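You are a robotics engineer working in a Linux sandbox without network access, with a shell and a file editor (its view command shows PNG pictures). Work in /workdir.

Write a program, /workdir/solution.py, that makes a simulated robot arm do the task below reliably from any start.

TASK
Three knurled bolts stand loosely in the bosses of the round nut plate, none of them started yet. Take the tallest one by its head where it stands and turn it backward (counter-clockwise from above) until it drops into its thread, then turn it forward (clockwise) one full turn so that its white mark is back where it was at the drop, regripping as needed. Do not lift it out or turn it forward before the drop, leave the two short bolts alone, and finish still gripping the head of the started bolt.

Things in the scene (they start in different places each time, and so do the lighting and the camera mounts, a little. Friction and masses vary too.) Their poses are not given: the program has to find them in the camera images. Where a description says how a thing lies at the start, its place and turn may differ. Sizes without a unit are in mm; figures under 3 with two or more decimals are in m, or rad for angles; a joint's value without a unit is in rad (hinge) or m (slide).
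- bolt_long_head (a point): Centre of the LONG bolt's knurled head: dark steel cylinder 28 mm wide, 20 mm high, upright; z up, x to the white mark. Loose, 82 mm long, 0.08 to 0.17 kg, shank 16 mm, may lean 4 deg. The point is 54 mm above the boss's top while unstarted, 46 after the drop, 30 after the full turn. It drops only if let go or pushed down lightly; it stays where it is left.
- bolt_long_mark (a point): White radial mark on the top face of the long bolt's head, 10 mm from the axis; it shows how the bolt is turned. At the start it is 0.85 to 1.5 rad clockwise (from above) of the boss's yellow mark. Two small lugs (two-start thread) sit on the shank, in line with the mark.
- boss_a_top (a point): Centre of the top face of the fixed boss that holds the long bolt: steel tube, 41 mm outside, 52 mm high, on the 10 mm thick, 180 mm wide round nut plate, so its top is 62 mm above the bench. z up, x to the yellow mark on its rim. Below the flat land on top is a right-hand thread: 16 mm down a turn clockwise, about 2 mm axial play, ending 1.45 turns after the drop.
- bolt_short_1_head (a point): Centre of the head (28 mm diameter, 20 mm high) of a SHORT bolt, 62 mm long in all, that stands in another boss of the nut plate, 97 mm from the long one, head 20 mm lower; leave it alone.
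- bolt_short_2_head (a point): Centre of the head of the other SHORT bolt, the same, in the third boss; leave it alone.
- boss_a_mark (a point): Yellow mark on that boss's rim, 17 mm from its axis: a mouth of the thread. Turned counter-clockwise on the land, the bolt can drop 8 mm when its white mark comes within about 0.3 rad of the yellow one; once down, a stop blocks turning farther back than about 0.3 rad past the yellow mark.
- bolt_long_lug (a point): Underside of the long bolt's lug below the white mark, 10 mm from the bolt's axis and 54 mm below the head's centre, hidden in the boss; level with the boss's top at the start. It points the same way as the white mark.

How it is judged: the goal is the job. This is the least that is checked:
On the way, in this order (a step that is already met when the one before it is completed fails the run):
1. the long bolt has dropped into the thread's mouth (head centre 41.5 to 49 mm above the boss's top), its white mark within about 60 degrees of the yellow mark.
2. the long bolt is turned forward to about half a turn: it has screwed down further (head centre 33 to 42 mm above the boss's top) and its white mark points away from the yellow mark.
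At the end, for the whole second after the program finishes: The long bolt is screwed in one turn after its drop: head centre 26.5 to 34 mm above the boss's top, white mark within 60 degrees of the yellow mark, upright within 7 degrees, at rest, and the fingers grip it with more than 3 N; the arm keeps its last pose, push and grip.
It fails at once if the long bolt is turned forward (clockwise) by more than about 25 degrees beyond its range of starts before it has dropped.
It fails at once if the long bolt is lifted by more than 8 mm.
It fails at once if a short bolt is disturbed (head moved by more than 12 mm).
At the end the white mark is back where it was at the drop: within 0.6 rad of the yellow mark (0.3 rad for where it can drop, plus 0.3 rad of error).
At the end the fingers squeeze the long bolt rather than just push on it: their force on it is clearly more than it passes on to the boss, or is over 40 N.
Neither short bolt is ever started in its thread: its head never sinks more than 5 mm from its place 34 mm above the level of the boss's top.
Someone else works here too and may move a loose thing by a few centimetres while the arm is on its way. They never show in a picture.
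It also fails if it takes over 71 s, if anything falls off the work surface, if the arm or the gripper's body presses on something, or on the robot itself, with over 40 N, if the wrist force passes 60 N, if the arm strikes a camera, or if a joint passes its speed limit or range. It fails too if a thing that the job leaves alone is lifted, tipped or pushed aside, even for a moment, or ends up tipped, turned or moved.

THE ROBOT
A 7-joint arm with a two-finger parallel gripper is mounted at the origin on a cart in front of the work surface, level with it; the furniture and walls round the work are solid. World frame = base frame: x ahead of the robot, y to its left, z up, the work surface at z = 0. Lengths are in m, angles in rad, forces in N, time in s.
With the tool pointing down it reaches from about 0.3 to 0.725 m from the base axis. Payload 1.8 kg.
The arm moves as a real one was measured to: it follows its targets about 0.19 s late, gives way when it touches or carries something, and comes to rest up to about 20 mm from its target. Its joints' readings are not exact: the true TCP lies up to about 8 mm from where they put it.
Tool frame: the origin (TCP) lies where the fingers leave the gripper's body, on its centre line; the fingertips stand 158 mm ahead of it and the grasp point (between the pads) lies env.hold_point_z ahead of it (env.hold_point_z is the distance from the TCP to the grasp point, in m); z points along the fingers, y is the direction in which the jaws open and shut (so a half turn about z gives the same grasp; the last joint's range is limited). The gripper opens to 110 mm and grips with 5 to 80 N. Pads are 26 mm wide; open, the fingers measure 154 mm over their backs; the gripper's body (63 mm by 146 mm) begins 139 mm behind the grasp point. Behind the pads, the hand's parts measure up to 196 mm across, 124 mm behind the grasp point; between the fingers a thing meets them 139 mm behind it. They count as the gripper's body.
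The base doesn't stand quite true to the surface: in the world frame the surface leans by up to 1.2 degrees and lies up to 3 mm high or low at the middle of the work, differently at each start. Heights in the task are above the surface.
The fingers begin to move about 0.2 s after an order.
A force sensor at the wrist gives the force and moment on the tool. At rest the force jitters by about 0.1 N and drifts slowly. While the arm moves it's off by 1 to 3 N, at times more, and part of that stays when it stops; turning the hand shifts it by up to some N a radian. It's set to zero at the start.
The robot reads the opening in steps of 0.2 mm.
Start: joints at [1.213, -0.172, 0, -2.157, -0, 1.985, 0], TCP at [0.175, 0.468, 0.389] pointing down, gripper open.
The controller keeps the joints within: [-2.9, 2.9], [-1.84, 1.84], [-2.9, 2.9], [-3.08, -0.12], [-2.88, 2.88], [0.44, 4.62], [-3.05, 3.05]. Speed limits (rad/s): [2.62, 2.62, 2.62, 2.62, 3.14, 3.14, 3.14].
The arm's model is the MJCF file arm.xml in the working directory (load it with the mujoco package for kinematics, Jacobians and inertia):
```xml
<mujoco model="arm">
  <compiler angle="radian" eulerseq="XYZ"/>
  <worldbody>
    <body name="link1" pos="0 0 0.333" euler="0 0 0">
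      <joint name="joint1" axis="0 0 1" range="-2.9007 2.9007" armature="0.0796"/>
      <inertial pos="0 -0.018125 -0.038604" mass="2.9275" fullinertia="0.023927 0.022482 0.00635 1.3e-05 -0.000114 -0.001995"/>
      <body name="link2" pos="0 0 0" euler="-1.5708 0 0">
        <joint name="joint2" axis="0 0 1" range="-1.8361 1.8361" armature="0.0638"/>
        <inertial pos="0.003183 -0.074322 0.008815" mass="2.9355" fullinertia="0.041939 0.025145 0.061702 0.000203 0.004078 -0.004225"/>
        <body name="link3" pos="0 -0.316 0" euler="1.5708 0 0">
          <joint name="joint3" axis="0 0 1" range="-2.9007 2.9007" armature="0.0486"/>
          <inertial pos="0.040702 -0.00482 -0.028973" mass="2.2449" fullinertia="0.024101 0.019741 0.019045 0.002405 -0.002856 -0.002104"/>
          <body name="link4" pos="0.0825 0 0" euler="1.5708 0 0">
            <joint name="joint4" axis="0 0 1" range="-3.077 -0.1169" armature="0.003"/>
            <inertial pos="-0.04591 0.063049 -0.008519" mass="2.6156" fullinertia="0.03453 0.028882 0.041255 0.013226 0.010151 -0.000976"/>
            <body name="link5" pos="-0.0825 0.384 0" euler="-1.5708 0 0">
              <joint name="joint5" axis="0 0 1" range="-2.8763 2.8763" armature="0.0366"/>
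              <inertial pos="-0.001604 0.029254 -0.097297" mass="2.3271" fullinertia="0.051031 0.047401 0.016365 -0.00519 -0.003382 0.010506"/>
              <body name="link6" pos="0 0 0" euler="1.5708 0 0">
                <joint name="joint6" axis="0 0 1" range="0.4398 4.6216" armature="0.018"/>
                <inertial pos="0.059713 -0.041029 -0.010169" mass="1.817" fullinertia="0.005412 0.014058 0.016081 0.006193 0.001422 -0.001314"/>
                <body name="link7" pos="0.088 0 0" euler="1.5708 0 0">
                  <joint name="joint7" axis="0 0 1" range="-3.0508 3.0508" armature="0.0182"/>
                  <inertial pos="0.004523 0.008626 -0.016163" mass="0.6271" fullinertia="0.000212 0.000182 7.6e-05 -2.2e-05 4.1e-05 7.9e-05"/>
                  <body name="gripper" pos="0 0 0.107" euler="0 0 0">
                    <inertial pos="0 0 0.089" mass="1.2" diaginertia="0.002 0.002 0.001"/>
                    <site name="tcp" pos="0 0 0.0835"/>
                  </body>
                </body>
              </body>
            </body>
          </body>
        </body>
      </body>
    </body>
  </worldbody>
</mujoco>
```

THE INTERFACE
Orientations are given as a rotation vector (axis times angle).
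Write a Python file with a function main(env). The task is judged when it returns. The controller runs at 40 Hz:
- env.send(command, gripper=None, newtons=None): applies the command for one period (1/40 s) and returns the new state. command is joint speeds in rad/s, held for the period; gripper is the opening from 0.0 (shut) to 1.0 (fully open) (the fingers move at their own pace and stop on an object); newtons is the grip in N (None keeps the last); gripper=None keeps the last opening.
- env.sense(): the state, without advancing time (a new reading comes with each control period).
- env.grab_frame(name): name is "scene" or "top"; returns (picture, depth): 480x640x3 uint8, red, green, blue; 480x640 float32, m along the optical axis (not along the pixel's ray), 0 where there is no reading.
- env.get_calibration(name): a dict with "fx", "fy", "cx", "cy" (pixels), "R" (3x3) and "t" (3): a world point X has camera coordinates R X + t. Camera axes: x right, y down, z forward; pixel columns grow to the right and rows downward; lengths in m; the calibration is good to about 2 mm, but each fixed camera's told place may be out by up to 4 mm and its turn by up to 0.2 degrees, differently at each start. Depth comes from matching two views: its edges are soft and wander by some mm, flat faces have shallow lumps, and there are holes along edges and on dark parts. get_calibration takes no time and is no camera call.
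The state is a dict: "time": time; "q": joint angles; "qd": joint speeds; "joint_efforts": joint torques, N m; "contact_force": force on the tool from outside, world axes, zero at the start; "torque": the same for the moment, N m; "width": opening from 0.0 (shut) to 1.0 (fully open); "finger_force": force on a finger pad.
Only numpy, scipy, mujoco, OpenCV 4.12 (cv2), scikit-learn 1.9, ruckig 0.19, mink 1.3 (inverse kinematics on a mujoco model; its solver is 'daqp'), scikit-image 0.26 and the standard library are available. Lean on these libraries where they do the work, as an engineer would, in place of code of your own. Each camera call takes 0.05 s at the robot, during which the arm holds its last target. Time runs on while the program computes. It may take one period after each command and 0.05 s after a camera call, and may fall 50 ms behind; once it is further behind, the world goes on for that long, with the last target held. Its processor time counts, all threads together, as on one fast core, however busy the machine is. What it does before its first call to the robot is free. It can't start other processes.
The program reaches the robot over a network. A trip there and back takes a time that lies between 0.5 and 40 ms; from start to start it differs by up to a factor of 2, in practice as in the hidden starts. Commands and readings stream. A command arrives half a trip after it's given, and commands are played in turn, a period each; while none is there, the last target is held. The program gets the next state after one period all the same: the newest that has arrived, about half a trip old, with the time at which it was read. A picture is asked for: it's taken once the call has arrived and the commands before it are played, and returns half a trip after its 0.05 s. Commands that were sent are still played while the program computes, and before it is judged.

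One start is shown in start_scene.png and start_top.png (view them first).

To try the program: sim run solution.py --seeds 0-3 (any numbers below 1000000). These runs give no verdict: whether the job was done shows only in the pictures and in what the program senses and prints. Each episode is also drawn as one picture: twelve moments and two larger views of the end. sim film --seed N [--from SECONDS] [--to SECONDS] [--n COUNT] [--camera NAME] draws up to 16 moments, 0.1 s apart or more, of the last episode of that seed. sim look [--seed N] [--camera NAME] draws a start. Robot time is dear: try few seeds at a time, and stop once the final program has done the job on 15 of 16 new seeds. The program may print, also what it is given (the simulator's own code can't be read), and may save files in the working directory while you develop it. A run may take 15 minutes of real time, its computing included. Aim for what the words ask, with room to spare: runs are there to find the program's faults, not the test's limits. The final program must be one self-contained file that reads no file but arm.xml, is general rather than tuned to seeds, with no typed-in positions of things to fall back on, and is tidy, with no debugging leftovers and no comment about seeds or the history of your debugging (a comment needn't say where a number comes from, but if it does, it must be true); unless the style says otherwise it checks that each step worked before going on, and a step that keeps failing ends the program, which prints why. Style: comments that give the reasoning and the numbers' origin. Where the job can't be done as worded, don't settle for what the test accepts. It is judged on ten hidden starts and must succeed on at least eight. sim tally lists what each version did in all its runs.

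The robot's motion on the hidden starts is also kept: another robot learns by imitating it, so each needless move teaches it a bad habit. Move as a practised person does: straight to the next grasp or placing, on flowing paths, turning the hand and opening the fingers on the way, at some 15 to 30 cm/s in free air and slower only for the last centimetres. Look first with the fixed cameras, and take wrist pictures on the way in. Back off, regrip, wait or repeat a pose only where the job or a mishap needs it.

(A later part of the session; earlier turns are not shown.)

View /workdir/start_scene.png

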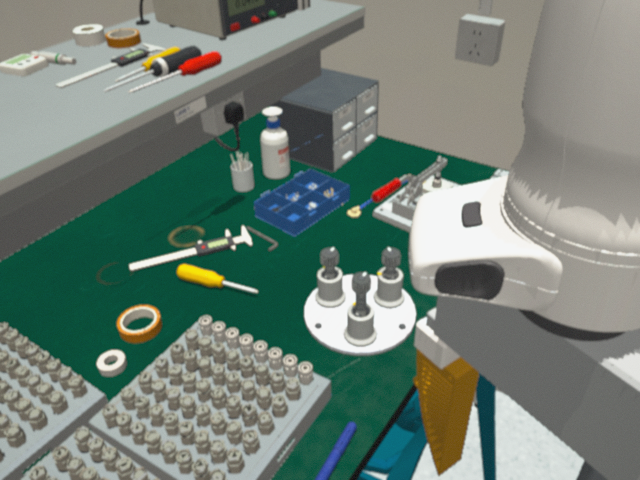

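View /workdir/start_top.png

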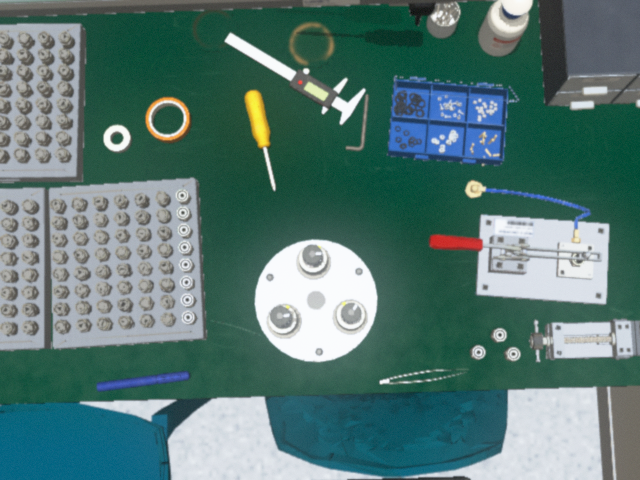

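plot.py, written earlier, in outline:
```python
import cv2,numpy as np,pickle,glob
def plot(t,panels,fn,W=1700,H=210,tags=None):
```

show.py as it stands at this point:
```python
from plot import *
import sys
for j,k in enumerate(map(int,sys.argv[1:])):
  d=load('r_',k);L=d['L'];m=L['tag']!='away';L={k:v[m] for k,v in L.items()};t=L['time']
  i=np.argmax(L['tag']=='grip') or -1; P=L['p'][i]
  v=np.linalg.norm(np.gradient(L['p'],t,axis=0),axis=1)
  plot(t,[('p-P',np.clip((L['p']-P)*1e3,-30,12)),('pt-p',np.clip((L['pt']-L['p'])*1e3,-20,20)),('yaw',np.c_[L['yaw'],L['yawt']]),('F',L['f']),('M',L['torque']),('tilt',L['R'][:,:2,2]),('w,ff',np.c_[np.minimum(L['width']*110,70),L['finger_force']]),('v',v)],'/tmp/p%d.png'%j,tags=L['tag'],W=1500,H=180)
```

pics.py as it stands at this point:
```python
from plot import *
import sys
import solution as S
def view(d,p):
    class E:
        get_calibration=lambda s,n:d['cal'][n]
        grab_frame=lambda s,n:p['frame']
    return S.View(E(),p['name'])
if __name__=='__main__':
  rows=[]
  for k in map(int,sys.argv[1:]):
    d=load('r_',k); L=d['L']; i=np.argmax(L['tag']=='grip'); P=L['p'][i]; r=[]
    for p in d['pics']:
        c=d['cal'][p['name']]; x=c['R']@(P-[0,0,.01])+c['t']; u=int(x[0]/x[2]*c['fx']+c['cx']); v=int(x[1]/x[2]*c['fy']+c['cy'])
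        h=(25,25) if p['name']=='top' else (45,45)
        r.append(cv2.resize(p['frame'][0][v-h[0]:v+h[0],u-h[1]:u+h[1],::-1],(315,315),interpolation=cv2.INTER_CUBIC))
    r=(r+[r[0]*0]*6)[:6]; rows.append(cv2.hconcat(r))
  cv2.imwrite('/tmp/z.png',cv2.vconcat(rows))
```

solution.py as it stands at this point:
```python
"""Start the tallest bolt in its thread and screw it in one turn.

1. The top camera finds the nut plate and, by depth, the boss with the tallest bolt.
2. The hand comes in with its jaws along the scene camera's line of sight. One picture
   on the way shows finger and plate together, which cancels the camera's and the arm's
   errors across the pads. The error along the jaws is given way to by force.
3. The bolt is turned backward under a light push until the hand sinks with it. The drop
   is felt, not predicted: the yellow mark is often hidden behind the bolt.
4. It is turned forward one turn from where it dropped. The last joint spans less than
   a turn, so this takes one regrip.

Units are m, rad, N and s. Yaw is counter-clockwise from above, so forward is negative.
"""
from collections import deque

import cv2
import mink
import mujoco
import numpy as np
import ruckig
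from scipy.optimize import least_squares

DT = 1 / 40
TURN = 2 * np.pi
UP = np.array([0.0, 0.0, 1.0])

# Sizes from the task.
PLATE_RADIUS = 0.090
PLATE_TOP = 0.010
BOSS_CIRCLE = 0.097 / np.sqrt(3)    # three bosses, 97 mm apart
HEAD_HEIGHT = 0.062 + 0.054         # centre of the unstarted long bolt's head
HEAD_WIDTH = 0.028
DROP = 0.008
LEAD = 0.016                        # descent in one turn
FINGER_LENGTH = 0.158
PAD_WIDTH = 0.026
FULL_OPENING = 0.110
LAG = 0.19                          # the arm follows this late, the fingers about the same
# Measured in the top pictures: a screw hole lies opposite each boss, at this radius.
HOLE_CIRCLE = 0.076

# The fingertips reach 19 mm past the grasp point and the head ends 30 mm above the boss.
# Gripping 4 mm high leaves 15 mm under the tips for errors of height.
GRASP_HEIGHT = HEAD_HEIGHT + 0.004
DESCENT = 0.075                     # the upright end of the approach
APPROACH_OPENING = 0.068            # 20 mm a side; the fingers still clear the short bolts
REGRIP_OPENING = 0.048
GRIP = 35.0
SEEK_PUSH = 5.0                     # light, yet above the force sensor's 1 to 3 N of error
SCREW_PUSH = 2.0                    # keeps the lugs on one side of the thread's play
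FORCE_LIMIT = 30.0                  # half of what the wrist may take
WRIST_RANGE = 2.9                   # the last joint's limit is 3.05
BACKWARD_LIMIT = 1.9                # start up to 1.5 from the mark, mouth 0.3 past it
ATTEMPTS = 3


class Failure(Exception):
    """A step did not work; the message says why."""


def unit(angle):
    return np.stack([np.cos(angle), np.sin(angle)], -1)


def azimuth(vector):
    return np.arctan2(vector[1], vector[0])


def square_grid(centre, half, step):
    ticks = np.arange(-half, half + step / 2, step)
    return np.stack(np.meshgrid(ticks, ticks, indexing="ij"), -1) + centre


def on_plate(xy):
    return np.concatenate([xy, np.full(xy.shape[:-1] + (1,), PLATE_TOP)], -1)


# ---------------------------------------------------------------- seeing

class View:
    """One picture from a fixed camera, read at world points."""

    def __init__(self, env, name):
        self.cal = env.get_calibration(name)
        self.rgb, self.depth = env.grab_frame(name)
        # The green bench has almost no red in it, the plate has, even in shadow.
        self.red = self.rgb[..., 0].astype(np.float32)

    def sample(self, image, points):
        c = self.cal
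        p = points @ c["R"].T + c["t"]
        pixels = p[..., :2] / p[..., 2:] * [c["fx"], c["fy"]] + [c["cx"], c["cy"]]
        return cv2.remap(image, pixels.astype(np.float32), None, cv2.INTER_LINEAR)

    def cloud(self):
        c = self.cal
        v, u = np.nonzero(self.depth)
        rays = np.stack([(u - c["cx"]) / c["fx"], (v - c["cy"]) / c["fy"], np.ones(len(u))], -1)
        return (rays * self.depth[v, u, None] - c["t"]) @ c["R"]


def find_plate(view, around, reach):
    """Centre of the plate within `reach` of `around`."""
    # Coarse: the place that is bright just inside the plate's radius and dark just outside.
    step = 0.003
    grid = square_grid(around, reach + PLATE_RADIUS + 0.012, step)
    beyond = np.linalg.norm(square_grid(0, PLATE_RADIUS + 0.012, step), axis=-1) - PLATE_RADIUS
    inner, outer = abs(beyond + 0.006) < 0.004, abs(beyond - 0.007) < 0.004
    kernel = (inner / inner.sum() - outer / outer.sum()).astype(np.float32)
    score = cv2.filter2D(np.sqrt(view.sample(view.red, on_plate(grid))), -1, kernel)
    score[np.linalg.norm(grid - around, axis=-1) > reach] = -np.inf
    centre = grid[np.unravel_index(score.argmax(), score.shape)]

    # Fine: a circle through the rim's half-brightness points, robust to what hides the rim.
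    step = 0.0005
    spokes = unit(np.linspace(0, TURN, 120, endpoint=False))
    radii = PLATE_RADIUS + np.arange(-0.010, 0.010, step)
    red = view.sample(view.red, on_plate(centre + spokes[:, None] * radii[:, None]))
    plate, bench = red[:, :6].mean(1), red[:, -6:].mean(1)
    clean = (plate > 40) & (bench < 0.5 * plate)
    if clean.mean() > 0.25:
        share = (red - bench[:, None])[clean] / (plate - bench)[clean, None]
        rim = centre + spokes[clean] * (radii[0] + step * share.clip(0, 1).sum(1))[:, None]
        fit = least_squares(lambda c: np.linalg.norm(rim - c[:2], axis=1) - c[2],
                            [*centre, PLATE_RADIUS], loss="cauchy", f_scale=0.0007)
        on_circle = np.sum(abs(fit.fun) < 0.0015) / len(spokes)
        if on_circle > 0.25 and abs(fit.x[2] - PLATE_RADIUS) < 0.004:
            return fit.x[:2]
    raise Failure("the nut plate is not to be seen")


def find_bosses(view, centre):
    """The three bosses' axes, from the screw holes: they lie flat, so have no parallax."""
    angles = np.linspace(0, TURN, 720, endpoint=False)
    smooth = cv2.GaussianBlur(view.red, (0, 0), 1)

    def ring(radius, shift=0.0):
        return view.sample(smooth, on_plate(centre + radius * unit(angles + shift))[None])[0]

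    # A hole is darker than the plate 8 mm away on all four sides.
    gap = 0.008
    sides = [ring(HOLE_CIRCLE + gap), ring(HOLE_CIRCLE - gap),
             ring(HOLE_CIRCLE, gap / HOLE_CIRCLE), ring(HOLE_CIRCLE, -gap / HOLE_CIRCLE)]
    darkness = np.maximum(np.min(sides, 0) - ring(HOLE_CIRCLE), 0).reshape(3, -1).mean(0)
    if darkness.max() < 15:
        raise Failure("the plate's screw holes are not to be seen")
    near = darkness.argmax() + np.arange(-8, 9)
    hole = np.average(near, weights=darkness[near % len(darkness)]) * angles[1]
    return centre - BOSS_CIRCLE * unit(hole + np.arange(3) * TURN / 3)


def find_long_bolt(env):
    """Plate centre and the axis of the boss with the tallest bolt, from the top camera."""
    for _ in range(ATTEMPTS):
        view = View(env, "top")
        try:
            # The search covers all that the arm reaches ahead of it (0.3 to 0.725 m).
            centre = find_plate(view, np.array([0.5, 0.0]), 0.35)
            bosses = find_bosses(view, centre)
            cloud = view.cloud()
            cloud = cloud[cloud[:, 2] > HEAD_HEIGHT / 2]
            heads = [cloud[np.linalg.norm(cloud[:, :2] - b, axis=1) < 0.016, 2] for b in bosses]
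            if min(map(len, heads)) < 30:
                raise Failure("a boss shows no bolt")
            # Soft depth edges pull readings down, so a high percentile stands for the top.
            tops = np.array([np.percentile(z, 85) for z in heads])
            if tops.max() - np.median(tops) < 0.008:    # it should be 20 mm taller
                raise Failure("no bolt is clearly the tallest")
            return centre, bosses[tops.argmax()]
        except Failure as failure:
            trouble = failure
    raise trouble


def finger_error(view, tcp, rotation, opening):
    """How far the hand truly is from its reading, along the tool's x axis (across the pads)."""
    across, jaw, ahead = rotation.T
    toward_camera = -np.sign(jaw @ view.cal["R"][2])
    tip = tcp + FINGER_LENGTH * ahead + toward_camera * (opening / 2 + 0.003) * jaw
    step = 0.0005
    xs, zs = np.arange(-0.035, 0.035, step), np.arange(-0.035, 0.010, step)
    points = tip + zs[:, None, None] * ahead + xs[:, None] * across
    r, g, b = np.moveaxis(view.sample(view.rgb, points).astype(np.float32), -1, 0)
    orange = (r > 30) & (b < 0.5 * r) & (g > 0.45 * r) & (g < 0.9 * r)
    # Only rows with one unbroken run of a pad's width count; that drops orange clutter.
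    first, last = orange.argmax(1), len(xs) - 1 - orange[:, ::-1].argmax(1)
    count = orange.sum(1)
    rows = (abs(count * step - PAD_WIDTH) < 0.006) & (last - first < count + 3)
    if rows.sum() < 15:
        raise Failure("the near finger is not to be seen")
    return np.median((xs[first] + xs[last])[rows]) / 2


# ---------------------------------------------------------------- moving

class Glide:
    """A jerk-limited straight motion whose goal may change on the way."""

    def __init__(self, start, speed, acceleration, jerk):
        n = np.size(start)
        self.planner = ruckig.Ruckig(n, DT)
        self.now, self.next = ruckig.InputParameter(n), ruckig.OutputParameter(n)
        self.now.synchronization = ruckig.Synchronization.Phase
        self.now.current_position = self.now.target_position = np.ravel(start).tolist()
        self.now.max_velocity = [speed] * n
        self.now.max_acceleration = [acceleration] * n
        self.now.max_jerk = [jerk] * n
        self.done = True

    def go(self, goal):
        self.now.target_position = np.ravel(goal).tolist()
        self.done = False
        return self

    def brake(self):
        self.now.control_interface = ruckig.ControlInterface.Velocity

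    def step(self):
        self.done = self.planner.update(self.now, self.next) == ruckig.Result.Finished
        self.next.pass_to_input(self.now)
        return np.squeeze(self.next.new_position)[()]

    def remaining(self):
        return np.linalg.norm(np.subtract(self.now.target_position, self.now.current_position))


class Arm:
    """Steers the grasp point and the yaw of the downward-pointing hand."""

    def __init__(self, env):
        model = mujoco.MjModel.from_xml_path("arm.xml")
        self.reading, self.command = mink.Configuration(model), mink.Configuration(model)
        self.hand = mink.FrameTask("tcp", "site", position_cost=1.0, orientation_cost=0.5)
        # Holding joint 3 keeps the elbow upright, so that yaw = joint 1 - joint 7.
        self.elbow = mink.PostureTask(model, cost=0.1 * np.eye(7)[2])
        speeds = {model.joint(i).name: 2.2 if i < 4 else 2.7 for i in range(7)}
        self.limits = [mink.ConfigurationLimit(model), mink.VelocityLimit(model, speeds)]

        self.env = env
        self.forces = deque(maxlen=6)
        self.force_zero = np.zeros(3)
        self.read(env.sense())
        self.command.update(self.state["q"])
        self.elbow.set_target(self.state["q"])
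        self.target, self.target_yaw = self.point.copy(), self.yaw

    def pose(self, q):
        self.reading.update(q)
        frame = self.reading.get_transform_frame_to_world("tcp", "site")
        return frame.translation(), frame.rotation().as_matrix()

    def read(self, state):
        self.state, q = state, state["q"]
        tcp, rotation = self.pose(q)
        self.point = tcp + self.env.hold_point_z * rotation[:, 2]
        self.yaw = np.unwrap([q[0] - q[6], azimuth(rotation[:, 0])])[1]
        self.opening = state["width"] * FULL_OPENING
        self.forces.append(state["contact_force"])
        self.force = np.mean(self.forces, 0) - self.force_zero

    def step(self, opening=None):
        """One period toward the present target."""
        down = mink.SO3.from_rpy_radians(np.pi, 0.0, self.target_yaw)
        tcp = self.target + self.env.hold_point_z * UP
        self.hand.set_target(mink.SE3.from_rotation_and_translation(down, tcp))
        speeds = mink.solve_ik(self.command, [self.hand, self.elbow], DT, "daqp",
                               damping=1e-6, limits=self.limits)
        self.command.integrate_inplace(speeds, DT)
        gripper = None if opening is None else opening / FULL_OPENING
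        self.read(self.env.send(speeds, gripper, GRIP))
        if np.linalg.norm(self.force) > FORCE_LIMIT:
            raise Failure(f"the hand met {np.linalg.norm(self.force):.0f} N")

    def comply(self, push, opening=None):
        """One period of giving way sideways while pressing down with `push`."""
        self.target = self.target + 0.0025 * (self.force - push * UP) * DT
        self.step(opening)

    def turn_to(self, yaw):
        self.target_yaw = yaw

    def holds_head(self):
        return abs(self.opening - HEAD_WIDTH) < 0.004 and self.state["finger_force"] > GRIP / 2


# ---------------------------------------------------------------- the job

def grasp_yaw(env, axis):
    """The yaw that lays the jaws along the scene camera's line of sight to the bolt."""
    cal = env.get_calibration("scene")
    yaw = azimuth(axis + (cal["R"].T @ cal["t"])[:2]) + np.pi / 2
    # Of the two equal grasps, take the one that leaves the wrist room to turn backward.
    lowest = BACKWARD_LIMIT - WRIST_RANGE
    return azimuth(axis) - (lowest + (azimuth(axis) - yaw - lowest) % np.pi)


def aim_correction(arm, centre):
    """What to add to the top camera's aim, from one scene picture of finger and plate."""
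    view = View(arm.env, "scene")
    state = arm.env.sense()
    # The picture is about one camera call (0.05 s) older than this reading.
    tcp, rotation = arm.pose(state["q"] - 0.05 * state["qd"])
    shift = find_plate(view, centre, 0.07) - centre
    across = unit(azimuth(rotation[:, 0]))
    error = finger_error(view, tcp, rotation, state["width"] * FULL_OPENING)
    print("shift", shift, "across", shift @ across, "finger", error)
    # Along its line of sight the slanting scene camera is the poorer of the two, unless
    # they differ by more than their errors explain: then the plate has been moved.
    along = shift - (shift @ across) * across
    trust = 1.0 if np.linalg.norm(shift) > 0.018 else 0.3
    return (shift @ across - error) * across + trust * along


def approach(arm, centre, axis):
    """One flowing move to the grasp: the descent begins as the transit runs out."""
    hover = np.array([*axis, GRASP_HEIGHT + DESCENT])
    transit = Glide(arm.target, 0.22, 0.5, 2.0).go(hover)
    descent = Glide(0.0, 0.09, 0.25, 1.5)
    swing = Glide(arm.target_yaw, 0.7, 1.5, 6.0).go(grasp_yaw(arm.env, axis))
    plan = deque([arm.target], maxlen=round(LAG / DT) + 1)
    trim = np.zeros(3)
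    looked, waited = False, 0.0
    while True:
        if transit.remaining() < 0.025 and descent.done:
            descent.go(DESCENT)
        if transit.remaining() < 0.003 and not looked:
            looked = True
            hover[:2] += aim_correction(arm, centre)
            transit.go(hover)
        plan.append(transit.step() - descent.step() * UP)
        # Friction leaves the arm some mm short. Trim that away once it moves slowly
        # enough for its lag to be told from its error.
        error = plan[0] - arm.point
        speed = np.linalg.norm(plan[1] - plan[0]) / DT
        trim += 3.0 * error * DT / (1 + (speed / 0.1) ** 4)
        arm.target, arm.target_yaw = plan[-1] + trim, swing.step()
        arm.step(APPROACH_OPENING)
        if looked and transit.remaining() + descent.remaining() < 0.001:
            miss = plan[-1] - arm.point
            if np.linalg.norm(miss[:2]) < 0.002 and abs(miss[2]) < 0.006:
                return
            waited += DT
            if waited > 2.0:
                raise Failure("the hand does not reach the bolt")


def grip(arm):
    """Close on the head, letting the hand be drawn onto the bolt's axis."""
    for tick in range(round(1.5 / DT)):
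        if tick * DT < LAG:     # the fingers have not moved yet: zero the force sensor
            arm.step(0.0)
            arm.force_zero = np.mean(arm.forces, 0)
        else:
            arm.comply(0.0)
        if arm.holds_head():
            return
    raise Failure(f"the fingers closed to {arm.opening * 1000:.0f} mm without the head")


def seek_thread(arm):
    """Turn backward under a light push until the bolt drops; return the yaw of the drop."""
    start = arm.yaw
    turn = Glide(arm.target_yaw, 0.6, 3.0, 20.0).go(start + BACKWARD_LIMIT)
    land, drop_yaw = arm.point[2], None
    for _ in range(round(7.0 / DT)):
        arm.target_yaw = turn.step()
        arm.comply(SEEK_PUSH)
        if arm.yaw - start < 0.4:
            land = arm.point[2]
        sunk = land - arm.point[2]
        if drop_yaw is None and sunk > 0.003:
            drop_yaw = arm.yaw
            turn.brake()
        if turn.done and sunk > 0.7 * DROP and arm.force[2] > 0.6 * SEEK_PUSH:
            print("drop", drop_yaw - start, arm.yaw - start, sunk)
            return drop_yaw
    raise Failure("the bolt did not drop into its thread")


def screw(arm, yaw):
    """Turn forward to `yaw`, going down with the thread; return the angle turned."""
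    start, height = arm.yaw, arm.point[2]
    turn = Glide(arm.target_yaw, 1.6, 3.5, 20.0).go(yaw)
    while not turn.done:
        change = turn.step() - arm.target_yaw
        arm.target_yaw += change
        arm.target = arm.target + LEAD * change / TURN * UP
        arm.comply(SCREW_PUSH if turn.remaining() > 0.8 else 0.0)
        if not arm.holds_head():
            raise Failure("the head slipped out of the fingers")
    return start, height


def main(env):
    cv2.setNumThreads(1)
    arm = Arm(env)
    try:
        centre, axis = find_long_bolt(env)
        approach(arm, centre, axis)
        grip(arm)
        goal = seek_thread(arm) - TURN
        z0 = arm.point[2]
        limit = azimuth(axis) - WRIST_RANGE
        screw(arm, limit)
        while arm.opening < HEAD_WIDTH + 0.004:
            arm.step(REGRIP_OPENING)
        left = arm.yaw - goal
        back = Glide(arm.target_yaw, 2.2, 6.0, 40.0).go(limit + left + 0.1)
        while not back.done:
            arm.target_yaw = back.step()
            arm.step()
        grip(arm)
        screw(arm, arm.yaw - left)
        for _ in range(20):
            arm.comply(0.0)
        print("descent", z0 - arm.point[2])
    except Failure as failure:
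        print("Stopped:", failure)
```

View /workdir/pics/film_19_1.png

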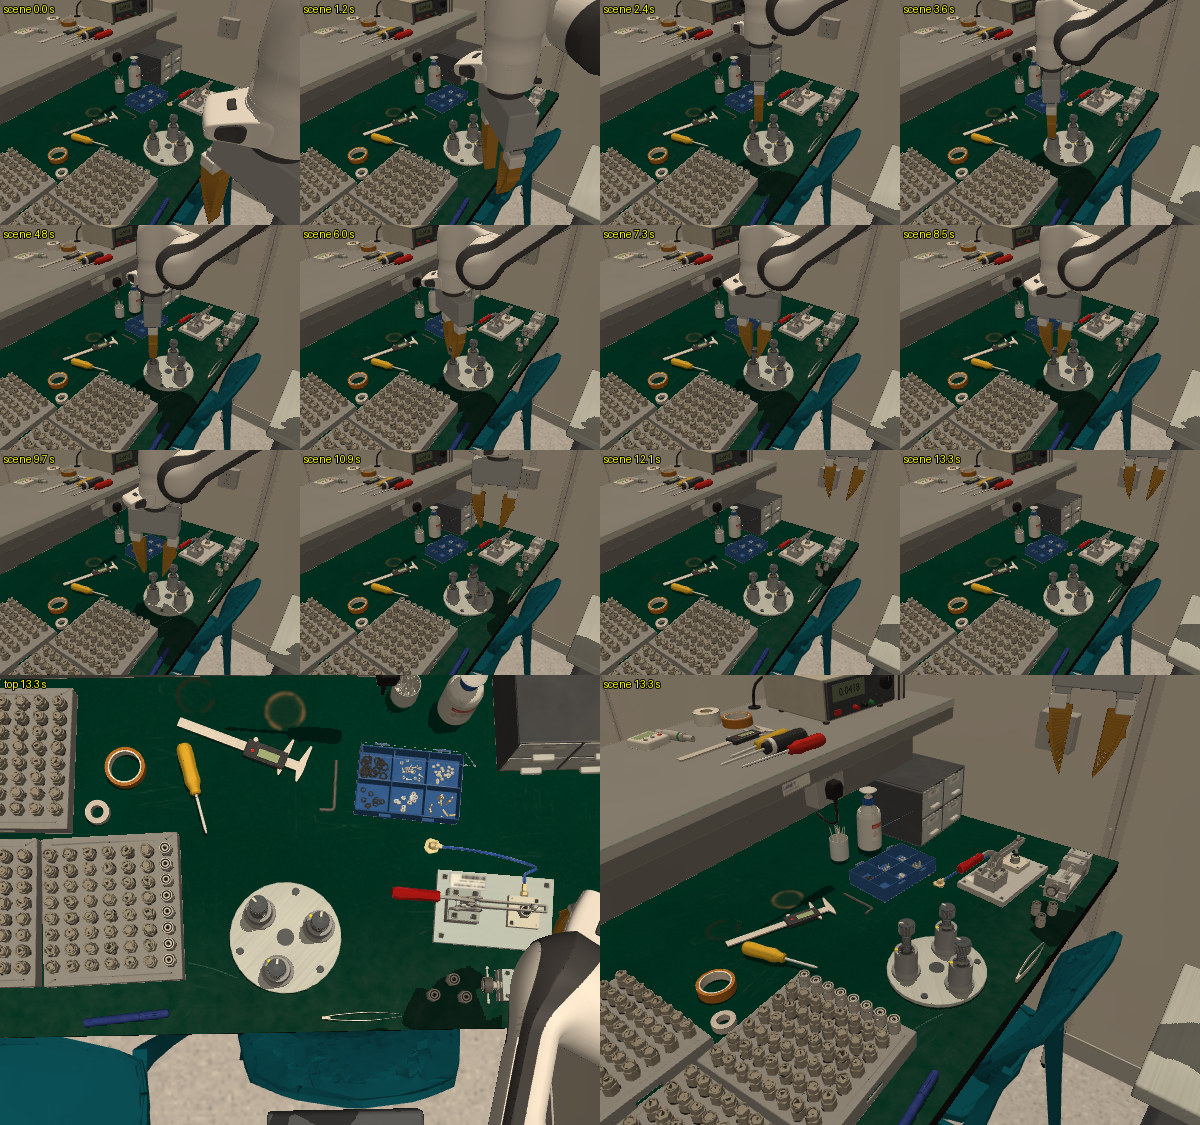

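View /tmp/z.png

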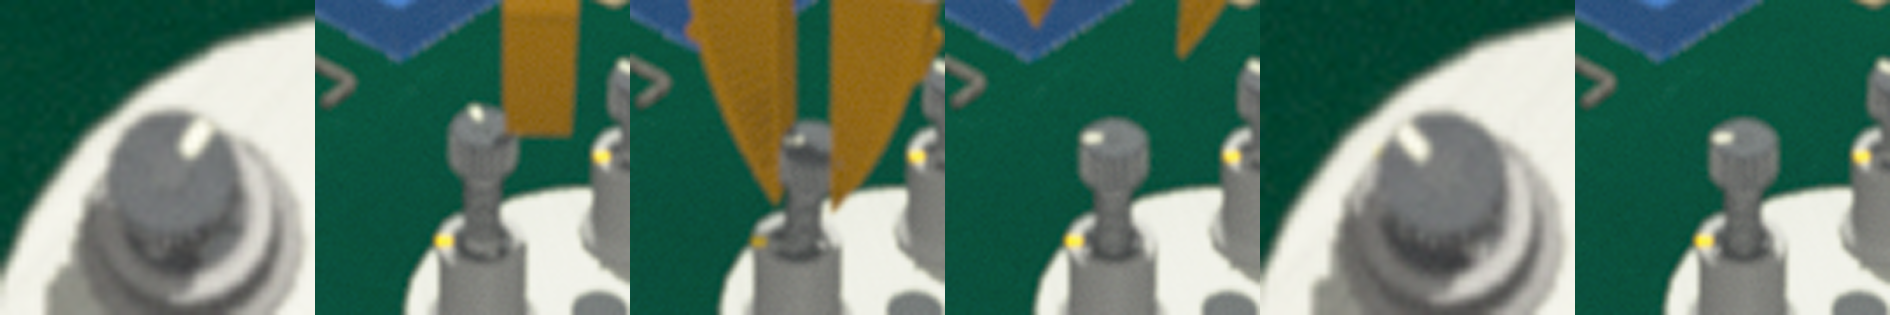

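```bash
cd /workdir; cat > fitarm.py <<'E'
from plot import *
import mujoco
from scipy.optimize import least_squares
m=mujoco.MjModel.from_xml_path('arm.xml'); D=mujoco.MjData(m)
# lag of each joint in the free moves
for k in (0,1):
    d=load('e1',k);L=d['L'];t=L['time']
    s=(t<3.4)
    for j in (0,1,3,5,6):
        v=L['qd'][s,j]; mv=abs(v)>.03
        A=np.c_[v,np.sign(v),np.gradient(v,t[s])][mv]; print(k,j,np.linalg.lstsq(A,(L['qt']-L['q'])[s,j][mv],rcond=None)[0].round(3))
d=load('r_');L=d['L'];t=L['time']
for i in range(76,180,4): print(t[i].round(3),((L['p'][i]-L['p'][175])*1e3).round(1),((L['pt'][i]-L['p'][175])*1e3).round(1))
for p in d['pics']: print(p['i'],p['before']['time'],p['after']['time'])
E
python fitarm.py
```

```text
0 0 [0.181 0.016 0.016]
0 1 [0.219 0.019 0.022]
0 3 [0.258 0.02  0.017]
0 5 [-0.138  0.046  0.028]
0 6 [0.179 0.025 0.017]
1 0 [0.178 0.018 0.015]
1 1 [0.188 0.025 0.023]
1 3 [0.235 0.02  0.025]
1 5 [0.121 0.014 0.031]
1 6 [0.179 0.026 0.016]
2.033 [-78.9  43.7  83.6] [-31.1  18.8  78.9]
2.133 [-58.5  27.3  80.7] [-17.3   7.9  77. ]
2.233 [-40.4  13.2  77.8] [-8.5  1.  75.2]
2.383 [-20.7  -1.   73.4] [-4.  -2.1 72.4]
2.483 [-13.9  -4.9  70.6] [-2.1 -1.6 68.1]
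2.583 [-11.2  -5.2  68.1] [-0.5  0.2 61.8]
2.683 [-9.7 -4.2 64.8] [ 2.1  1.4 53.7]
2.783 [-8.  -3.  59.8] [ 4.9  2.2 44.6]
2.883 [-5.5 -1.9 52.8] [ 6.4  2.9 35.1]
2.983 [-2.7 -1.  43.9] [ 6.8  3.  25.4]
3.083 [-0.1 -0.2 34.1] [ 6.9  3.1 15.9]
3.183 [ 2.2  0.6 24.4] [6.6 3.  8. ]
3.283 [ 4.1  1.  15.2] [5.9 2.8 2.5]
3.383 [4.7 1.2 7.1] [ 4.6  2.5 -0.4]
3.483 [4.3 1.1 1.2] [ 3.1  2.  -1.1]
3.583 [ 3.3  0.7 -1.9] [ 1.6  1.7 -0.7]
3.683 [ 2.6  0.5 -3.1] [ 0.5  1.4 -0. ]
3.783 [ 2.4  0.5 -3.3] [-0.5  1.1  0.9]
3.883 [ 2.3  0.6 -3.4] [-1.4  0.9  1.8]
3.983 [ 2.3  0.6 -3.4] [-2.4  0.6  2.7]
4.083 [ 2.3  0.6 -3.3] [-3.3  0.4  3.6]
4.183 [ 1.9  0.6 -3.1] [-4.2  0.1  4.5]
4.283 [ 1.5  0.4 -2.4] [-5.  -0.1  5.3]
4.383 [ 0.9  0.3 -1.5] [-5.4 -0.3  5.7]
4.483 [ 0.3  0.1 -0.6] [-5.4 -0.3  5.7]
4.583 [-0.2 -0.   0.1] [-5.4 -0.3  5.7]
0 0.0 0.05
88 2.3083 2.3583
341 8.6833 8.7333
388 9.9083 9.9583
465 11.8833 11.9417
465 11.9417 11.9917
```

```bash
cd /workdir; python - <<'E'
s=open('solution.py').read()
a=s.index('def approach('); b=s.index('def grip(')
s=s[:a]+'''def approach(arm, centre, axis):
    """One flowing move to the grasp: the descent begins as the transit runs out."""
    above = np.array([*axis, GRASP_HEIGHT + DESCENT])
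    transit = Glide(arm.target, 0.21, 0.5, 2.0).go(above)   # per axis; 0.3 m/s on the diagonal
    descent = Glide(0.0, 0.13, 0.3, 1.5)
    swing = Glide(arm.target_yaw, 0.7, 1.5, 6.0).go(grasp_yaw(arm.env, axis))
    plan = deque([arm.target], maxlen=round(LAG / DT) + 1)
    trim = np.zeros(3)
    looked, waited = False, 0.0
    while waited < 2.0:
        if not looked and transit.remaining() < 0.003:
            looked = True
            above[:2] += aim_correction(arm, centre)
            transit.go(above)
        # The fingertips stay above the head until the aim is checked and nearly reached.
        if looked and transit.remaining() < 0.015:
            descent.go(DESCENT)
        elif transit.remaining() < 0.06:
            descent.go(DESCENT - CLEAR_OF_HEAD)
        plan.append(transit.step() - descent.step() * UP)
        # Friction leaves the arm some mm short. Correct that once it moves slowly
        # enough for its error to be told from its lag.
        speed = np.linalg.norm(plan[1] - plan[0]) / DT
        error = (plan[0] - arm.point) * [1, 1, 0] / (1 + (speed / 0.18) ** 4)
        trim += 1.5 * error * DT
        arm.target, arm.target_yaw = plan[-1] + 0.8 * error + trim, swing.step()
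        arm.step(APPROACH_OPENING)
        if looked and transit.remaining() + descent.remaining() < 0.001:
            miss = plan[-1] - arm.point
            if (abs(miss[:2] @ unit(arm.yaw)) < 0.002 and np.linalg.norm(miss[:2]) < 0.005
                    and abs(miss[2]) < 0.008):
                return
            waited += DT
    raise Failure("the hand does not reach the bolt")


'''+s[b:]
s=s.replace("DESCENT = 0.075                     # the upright end of the approach","DESCENT = 0.10                      # the upright end of the approach\nCLEAR_OF_HEAD = 0.04                # this far above the grasp the tips are 15 mm over the head")
s=s.replace("abs(self.opening - HEAD_WIDTH) < 0.004 and","abs(self.opening - GRIPPED_OPENING) < 0.004 and")
s=s.replace("GRIP = 35.0\n","GRIP = 35.0\nGRIPPED_OPENING = HEAD_WIDTH - 0.004    # measured: the soft fingers give 4 mm at this grip\n")
s=s.replace("0.0025 * (self.force - push * UP) * DT","[0.0025, 0.0025, 0.0045] * (self.force - push * UP) * DT")
open('solution.py','w').write(s)
E
cat > ev.py <<'E'
from pics import *
def blob(V,score,c,z,r):
    g=S.square_grid(c,r,.0005); X=np.concatenate([g,np.full(g.shape[:2]+(1,),z)],-1)
    return g,V.sample(score,X)
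def ray(V,X):
    o=-V.cal['R'].T@V.cal['t']; d=X-o; return o,d/np.linalg.norm(d)
def white(V,c,z):
    im=V.rgb.astype(np.float32).min(2); th=cv2.morphologyEx(im,cv2.MORPH_TOPHAT,np.ones((6,6),np.uint8))
    g,s=blob(V,th,c,z,.016); s=s*(np.linalg.norm(g-c,axis=-1)<.0145)
    p=g[np.unravel_index(s.argmax(),s.shape)]; w=np.maximum(s-.5*s.max(),0)*(np.linalg.norm(g-p,axis=-1)<.006)
    return (g*w[...,None]).sum((0,1))/w.sum()
def yellow(V,c):
    f=V.rgb.astype(np.float32); y=(np.minimum(f[...,0],f[...,1]*1.2)-f[...,2])
    g,s=blob(V,y,c,.0635,.024); r=np.linalg.norm(g-c,axis=-1); s=s*(abs(r-.017)<.006)
    w=np.maximum(s-.6*s.max(),0); return (g*w[...,None]).sum((0,1))/w.sum(),s.max()
def rect(V,c,z):
    g,im=blob(V,V.rgb,c,z,.03); return cv2.resize(im[::-1,::-1,::-1],(240,240))
rows=[]
for k in map(int,sys.argv[1:]):
    d=load('r_',k); P=d['pics']; T0=view(d,P[0]); T1=view(d,P[-2]); S1=view(d,P[-1])
    class E:
        get_calibration=lambda s,n:d['cal'][n]
        grab_frame=lambda s,n:P[0]['frame']
    c,ax=S.find_long_bolt(E()); cs=S.find_plate(S1,c,.03); axs=ax+cs-c
    cl=T1.cloud(); B=S.find_bosses(T1,c); h=np.array([np.percentile(cl[(np.linalg.norm(cl[:,:2]-b,axis=1)<.016)&(cl[:,2]>.058),2],85) for b in B]); i=np.linalg.norm(B-ax,axis=1).argmin()
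    w0=S.azimuth(white(T0,ax,.126)-ax); w1=S.azimuth(white(T1,ax,.102)-ax)
    yt,a=yellow(T1,ax); ys,b=yellow(S1,axs); yt=S.azimuth(yt-ax); ys=S.azimuth(ys-axs)
    L=d['L']; print(k,'white0 %.2f white1 %.2f | yellow top %.2f (%d) scene %.2f (%d) | final-yellow %.2f | h-short %.1f'%(w0,w1,yt,a,ys,b,w1-(yt if a>b else ys),1e3*(h[i]-np.delete(h,i).mean())))
    def crop(p,n=36):
        V=view(d,p); x=V.cal['R']@np.r_[axs,.09]+V.cal['t']; u=int(x[0]/x[2]*V.cal['fx']+V.cal['cx']); v=int(x[1]/x[2]*V.cal['fy']+V.cal['cy'])
        return cv2.resize(V.rgb[v-n:v+n,u-n:u+n,::-1],(240,240),interpolation=cv2.INTER_CUBIC)
    rows.append(cv2.hconcat([rect(T0,ax,.126),rect(T1,ax,.102),rect(T1,ax,.063),crop(P[1]),crop(P[-4]),crop(P[-1])]))
cv2.imwrite('/tmp/z.png',cv2.vconcat(rows))
E
cat solution.py devtail.py > dev.py; sim run dev.py --seeds 0-2; python show.py -3 -2 -1; python ev.py -3 -2 -1
```

View /tmp/p0.png

View /tmp/p1.png

View /tmp/z.png

```text
seed 0: ran (19.77 s)
  peaks (forces smoothed over 0.04 s; joint_speed as a share of its limit): {'wrist_N': 7.57, 'joint_speed': 0.65}
  printed:
    shift [-0.00923479 -0.00011673] across -0.006962625169967311 finger -0.007499999999999979
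    drop 1.2313939059914367 1.4410632830717316 0.007866206968946826
    descent 0.01781711290889304
    t_end 14.7
seed 1: ran (19.79 s, 0.06 s of it while the program computed)
  peaks (forces smoothed over 0.04 s; joint_speed as a share of its limit): {'wrist_N': 7.5, 'joint_speed': 0.66}
  printed:
    shift [2.30554076e-03 4.96798008e-05] across 0.0019686114190218865 finger -0.0027499999999999747
    drop 1.1712785128318322 1.3932471376992268 0.00566753213968571
    descent 0.01801256165970988
    t_end 14.7833
seed 2: ran (19.16 s)
  peaks (forces smoothed over 0.04 s; joint_speed as a share of its limit): {'wrist_N': 8.57, 'joint_speed': 0.65}
  printed:
    shift [-0.00896845  0.01296702] across -0.0010277493228947033 finger -0.003249999999999975
    drop 1.0615601335555083 1.2814076470154991 0.007744352193362336
    descent 0.014010357100675913
    t_end 14.35
seed 0 drawn, picture: /workdir/pics/film_22_0.png
seed 1 drawn, picture: /workdir/pics/film_22_1.png
seed 2 drawn, picture: /workdir/pics/film_22_2.png
3 run
-3 white0 1.20 white1 -0.97 | yellow top -0.70 (70) scene 1.34 (3) | final-yellow -0.27 | h-short -3.5
-2 white0 -0.49 white1 0.31 | yellow top 0.71 (89) scene 0.64 (187) | final-yellow -0.33 | h-short -6.4
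-1 white0 -2.40 white1 -1.56 | yellow top -1.30 (107) scene 2.18 (4) | final-yellow -0.26 | h-short -0.7
```

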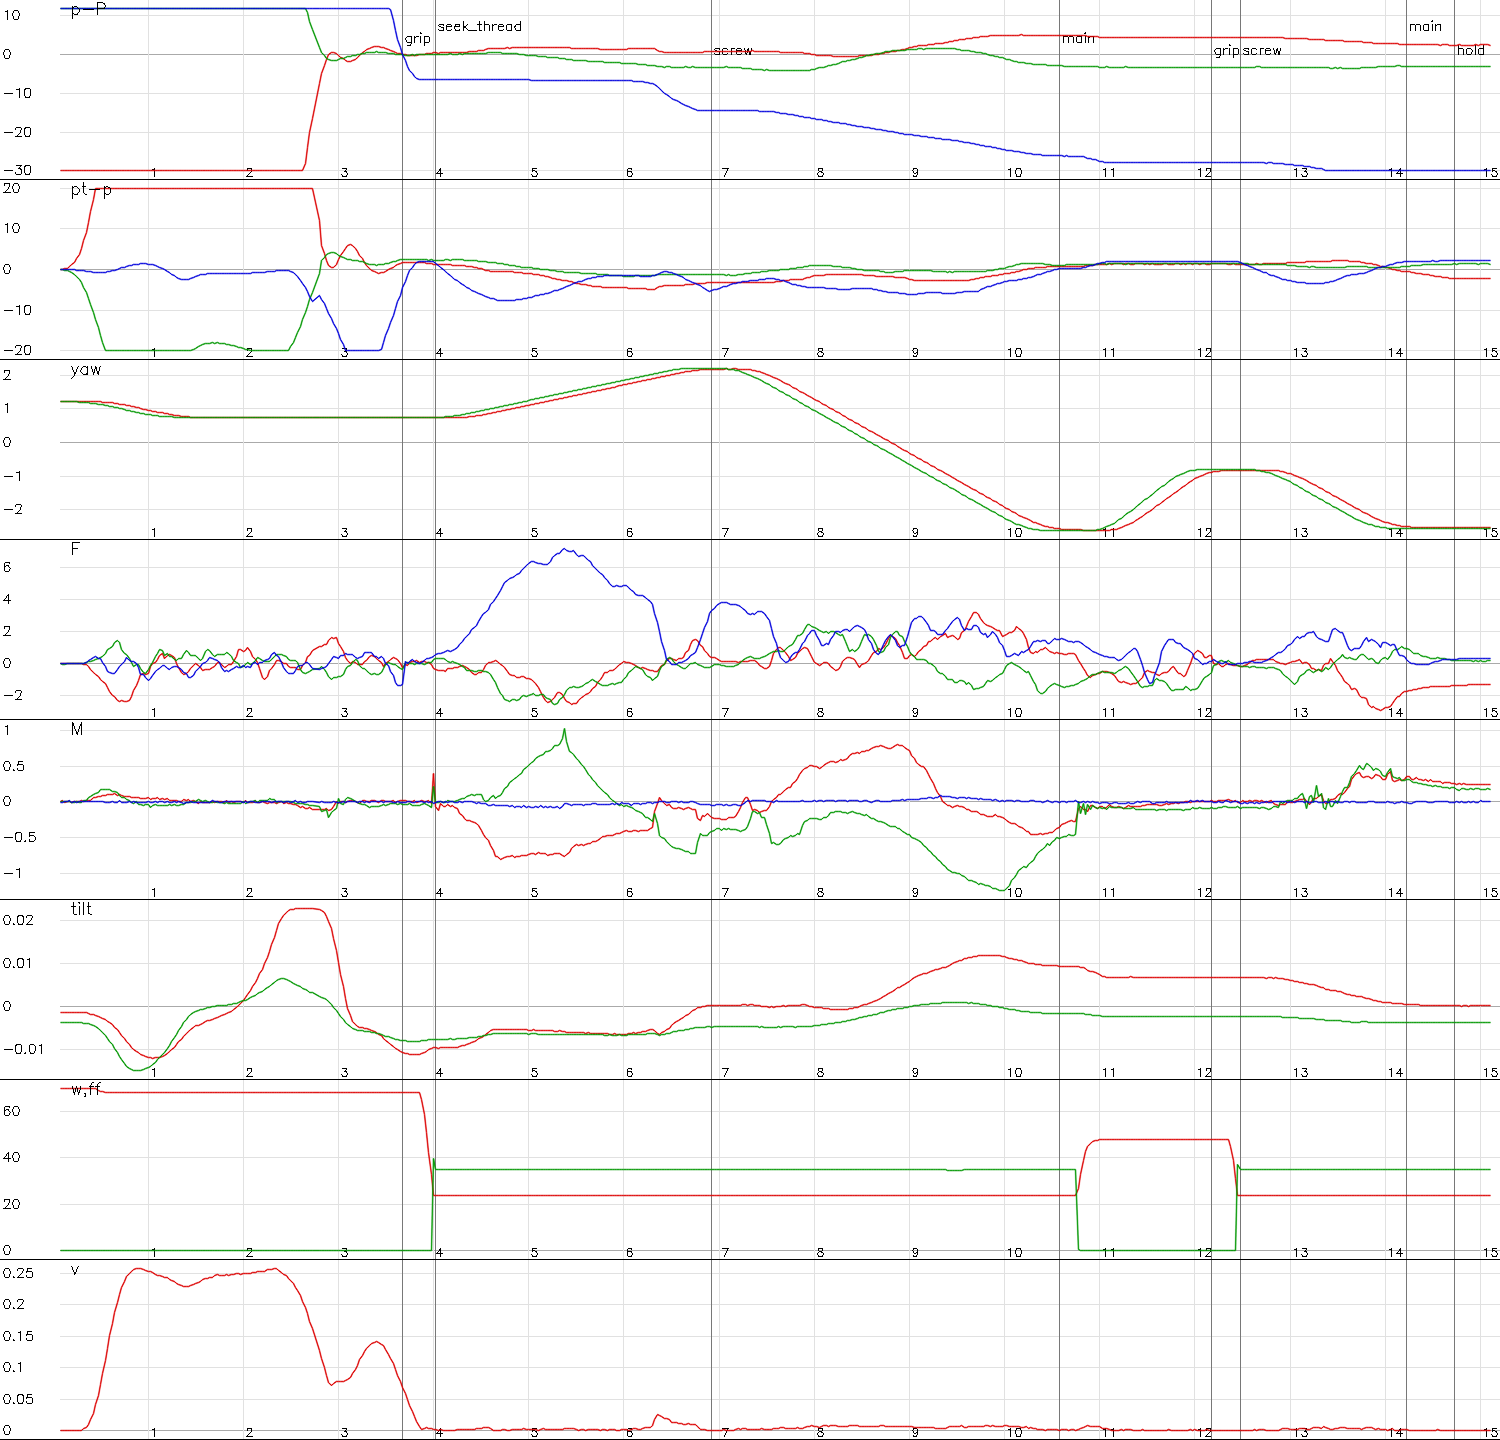

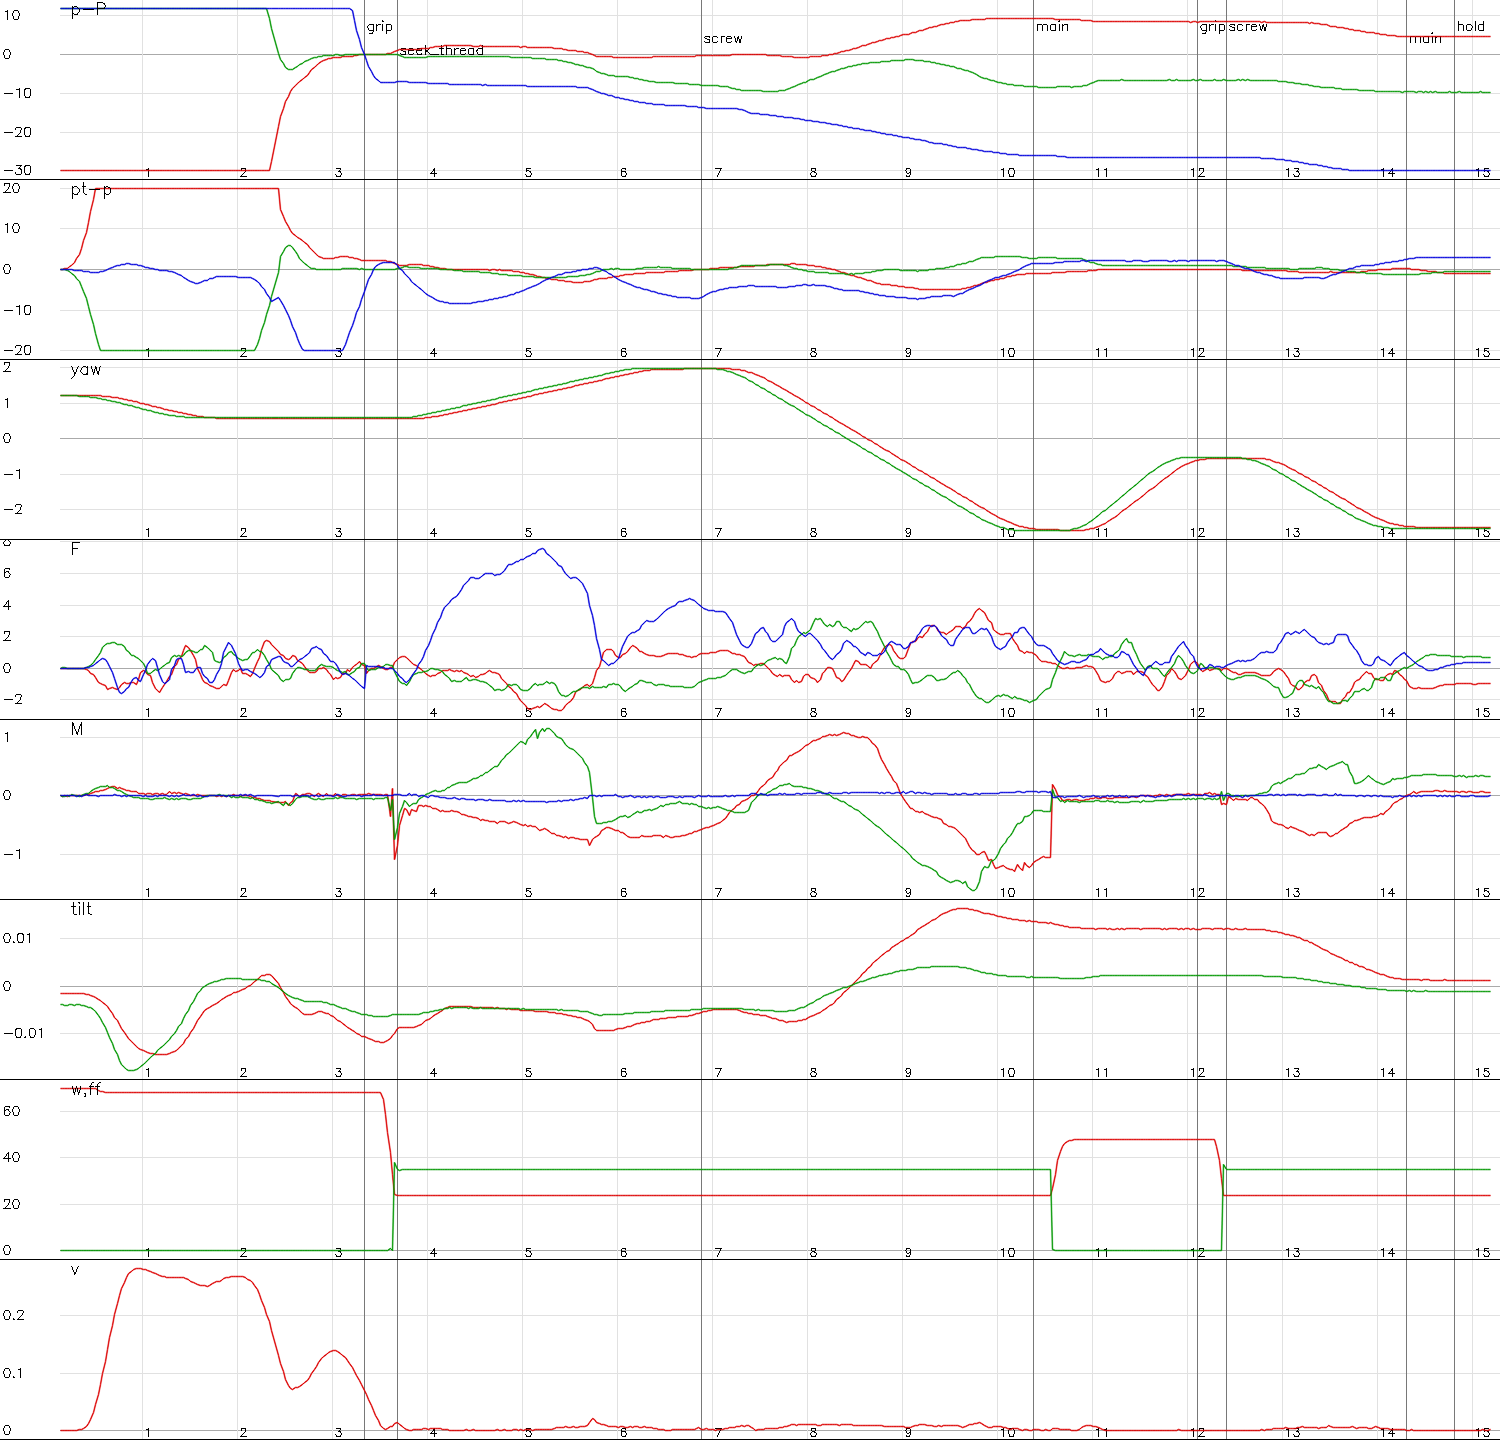

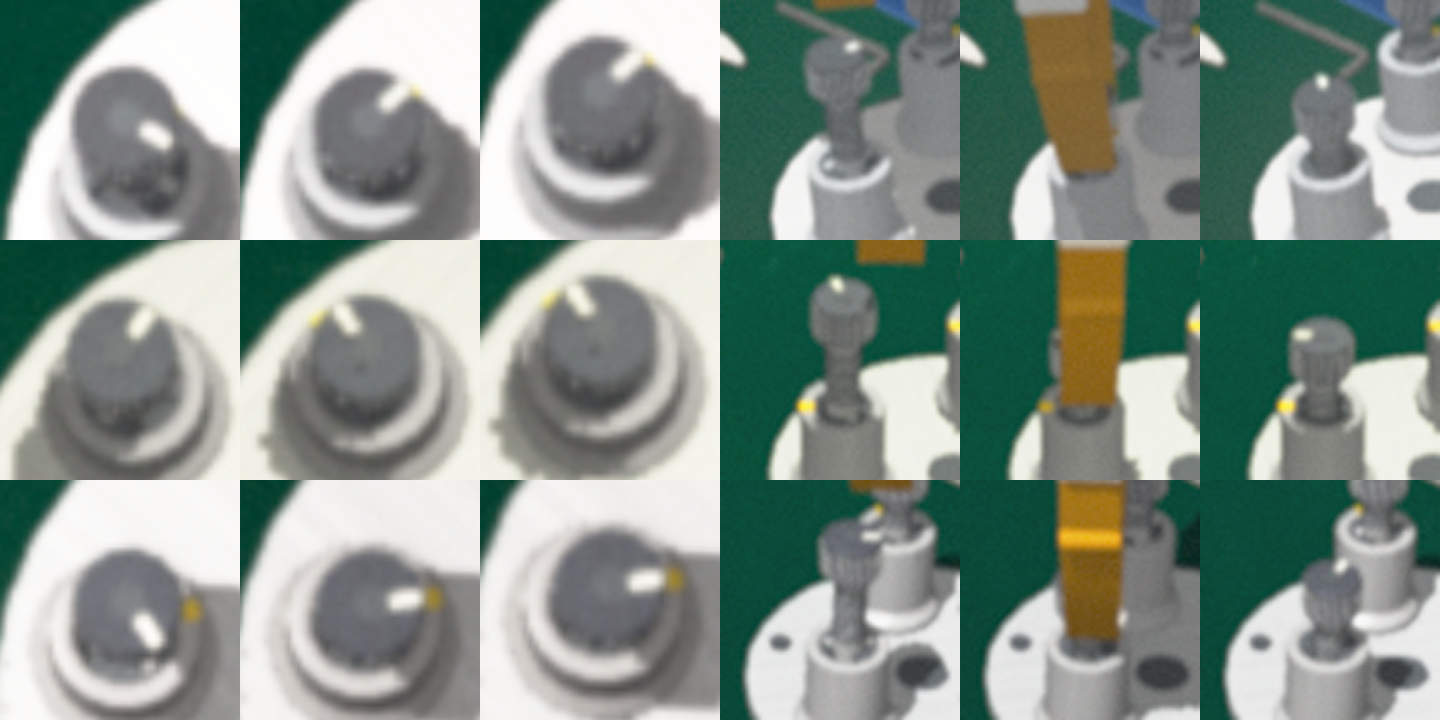

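```bash
cd /workdir; python - <<'E'
s=open('solution.py').read()
a=s.index('def finger_error('); b=s.index('# ---------------------------------------------------------------- moving')
s=s[:a]+'''def finger_error(view, tcp, rotation, opening):
    """Where the near fingertip is seen, less where the joints put it, in the pad's plane."""
    across, jaw, ahead = rotation.T
    toward_camera = -np.sign(jaw @ view.cal["R"][2]) * jaw
    tip = tcp + FINGER_LENGTH * ahead + opening / 2 * toward_camera
    step = 0.0005
    xs, zs = np.arange(-0.035, 0.035, step), np.arange(-0.040, 0.025, step)
    points = tip + zs[:, None, None] * ahead + xs[:, None] * across
    r, g, b = np.moveaxis(view.sample(view.rgb, points).astype(np.float32), -1, 0)
    orange = (r > 30) & (b < 0.5 * r) & (g > 0.45 * r) & (g < 0.9 * r)
    # The finger is the largest orange patch; its rows of a pad's width give middle and end.
    _, labels = cv2.connectedComponents(orange.astype(np.uint8))
    finger = orange & (labels == np.bincount(labels[orange], minlength=1).argmax())
    widths = finger.sum(1)
    rows = abs(widths * step - PAD_WIDTH) < 0.006
    if rows.sum() < 20 or rows[-1]:
        raise Failure("the near fingertip is not to be seen")
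    return np.median(finger[rows] @ xs / widths[rows]) * across + zs[rows].max() * ahead


'''+s[b:]
open('solution.py','w').write(s)
E
cat > t1.py <<'E'
from pics import *
import mink,mujoco
cfg=mink.Configuration(mujoco.MjModel.from_xml_path('arm.xml'))
def pose(q):
    cfg.update(q); f=cfg.get_transform_frame_to_world('tcp','site'); return f.translation(),f.rotation().as_matrix()
def loc(e,ax,V):
    eye=-V.cal['R'].T@V.cal['t']; a=ax-eye[:2]; a/=np.linalg.norm(a); return (np.array([e[:2]@[-a[1],a[0]],e[:2]@a,*e[2:]])*1e3).round(1)
for k in (0,1):
    d=load('e1',k)
    for j in (3,5):
        p=d['pics'][j]; V=view(d,dict(frame=p['scene'],name='scene')); st=d['log'][p['i']-1]
        try: print('still',k,j,loc(S.finger_error(V,*pose(st['q']),st['width']*.11),d['b'],V),loc(S.find_plate(V,d['c'],.07)-d['c'],d['b'],V))
        except S.Failure as f: print(f)
for k in (-4,-3,-2,-1):
    d=load('r_',k); p=d['pics'][1]; V=view(d,p); st=p['after']; ax=d['L']['p'][np.argmax(d['L']['tag']=='grip')][:2]
    print(k,p['before']['time'],st['time'],[loc(S.finger_error(V,*pose(st['q']-dt*st['qd']),st['width']*.11),ax,V) for dt in (0,.025,.05,.075)])
E
python t1.py
```

```text
still 0 3 [-5.6 -2.6 -6.1] [-6.9 -6.1]
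still 0 5 [-6.6 -0.6 -7.1] [-6.9 -6. ]
still 1 3 [-1.  -0.3 -8. ] [2.  1.1]
still 1 5 [-3.8  0.3 -9. ] [1.9 1.2]
-4 2.3083 2.3583 [array([ -5.3,  -0.2, -12.5]), array([ -3.8,  -0.1, -11. ]), array([-2.5, -0.1, -9. ]), array([-1.3, -0. , -7.5])]
-3 2.725 2.775 [array([ -9.8,  -0.1, -10.7]), array([-8.6, -0.1, -9.7]), array([-7.3, -0.1, -8.6]), array([-6.1, -0. , -7.6])]
-2 2.3583 2.4083 [array([ -5.5,  -0.2, -12. ]), array([ -4. ,  -0.1, -10.5]), array([-2.7, -0.1, -9.5]), array([-1.2, -0. , -8. ])]
-1 2.3 2.35 [array([ -5.7,  -0.2, -15.5]), array([ -4.2,  -0.1, -14. ]), array([ -3.2,  -0.1, -13. ]), array([ -1.7,  -0.1, -11.5])]
```

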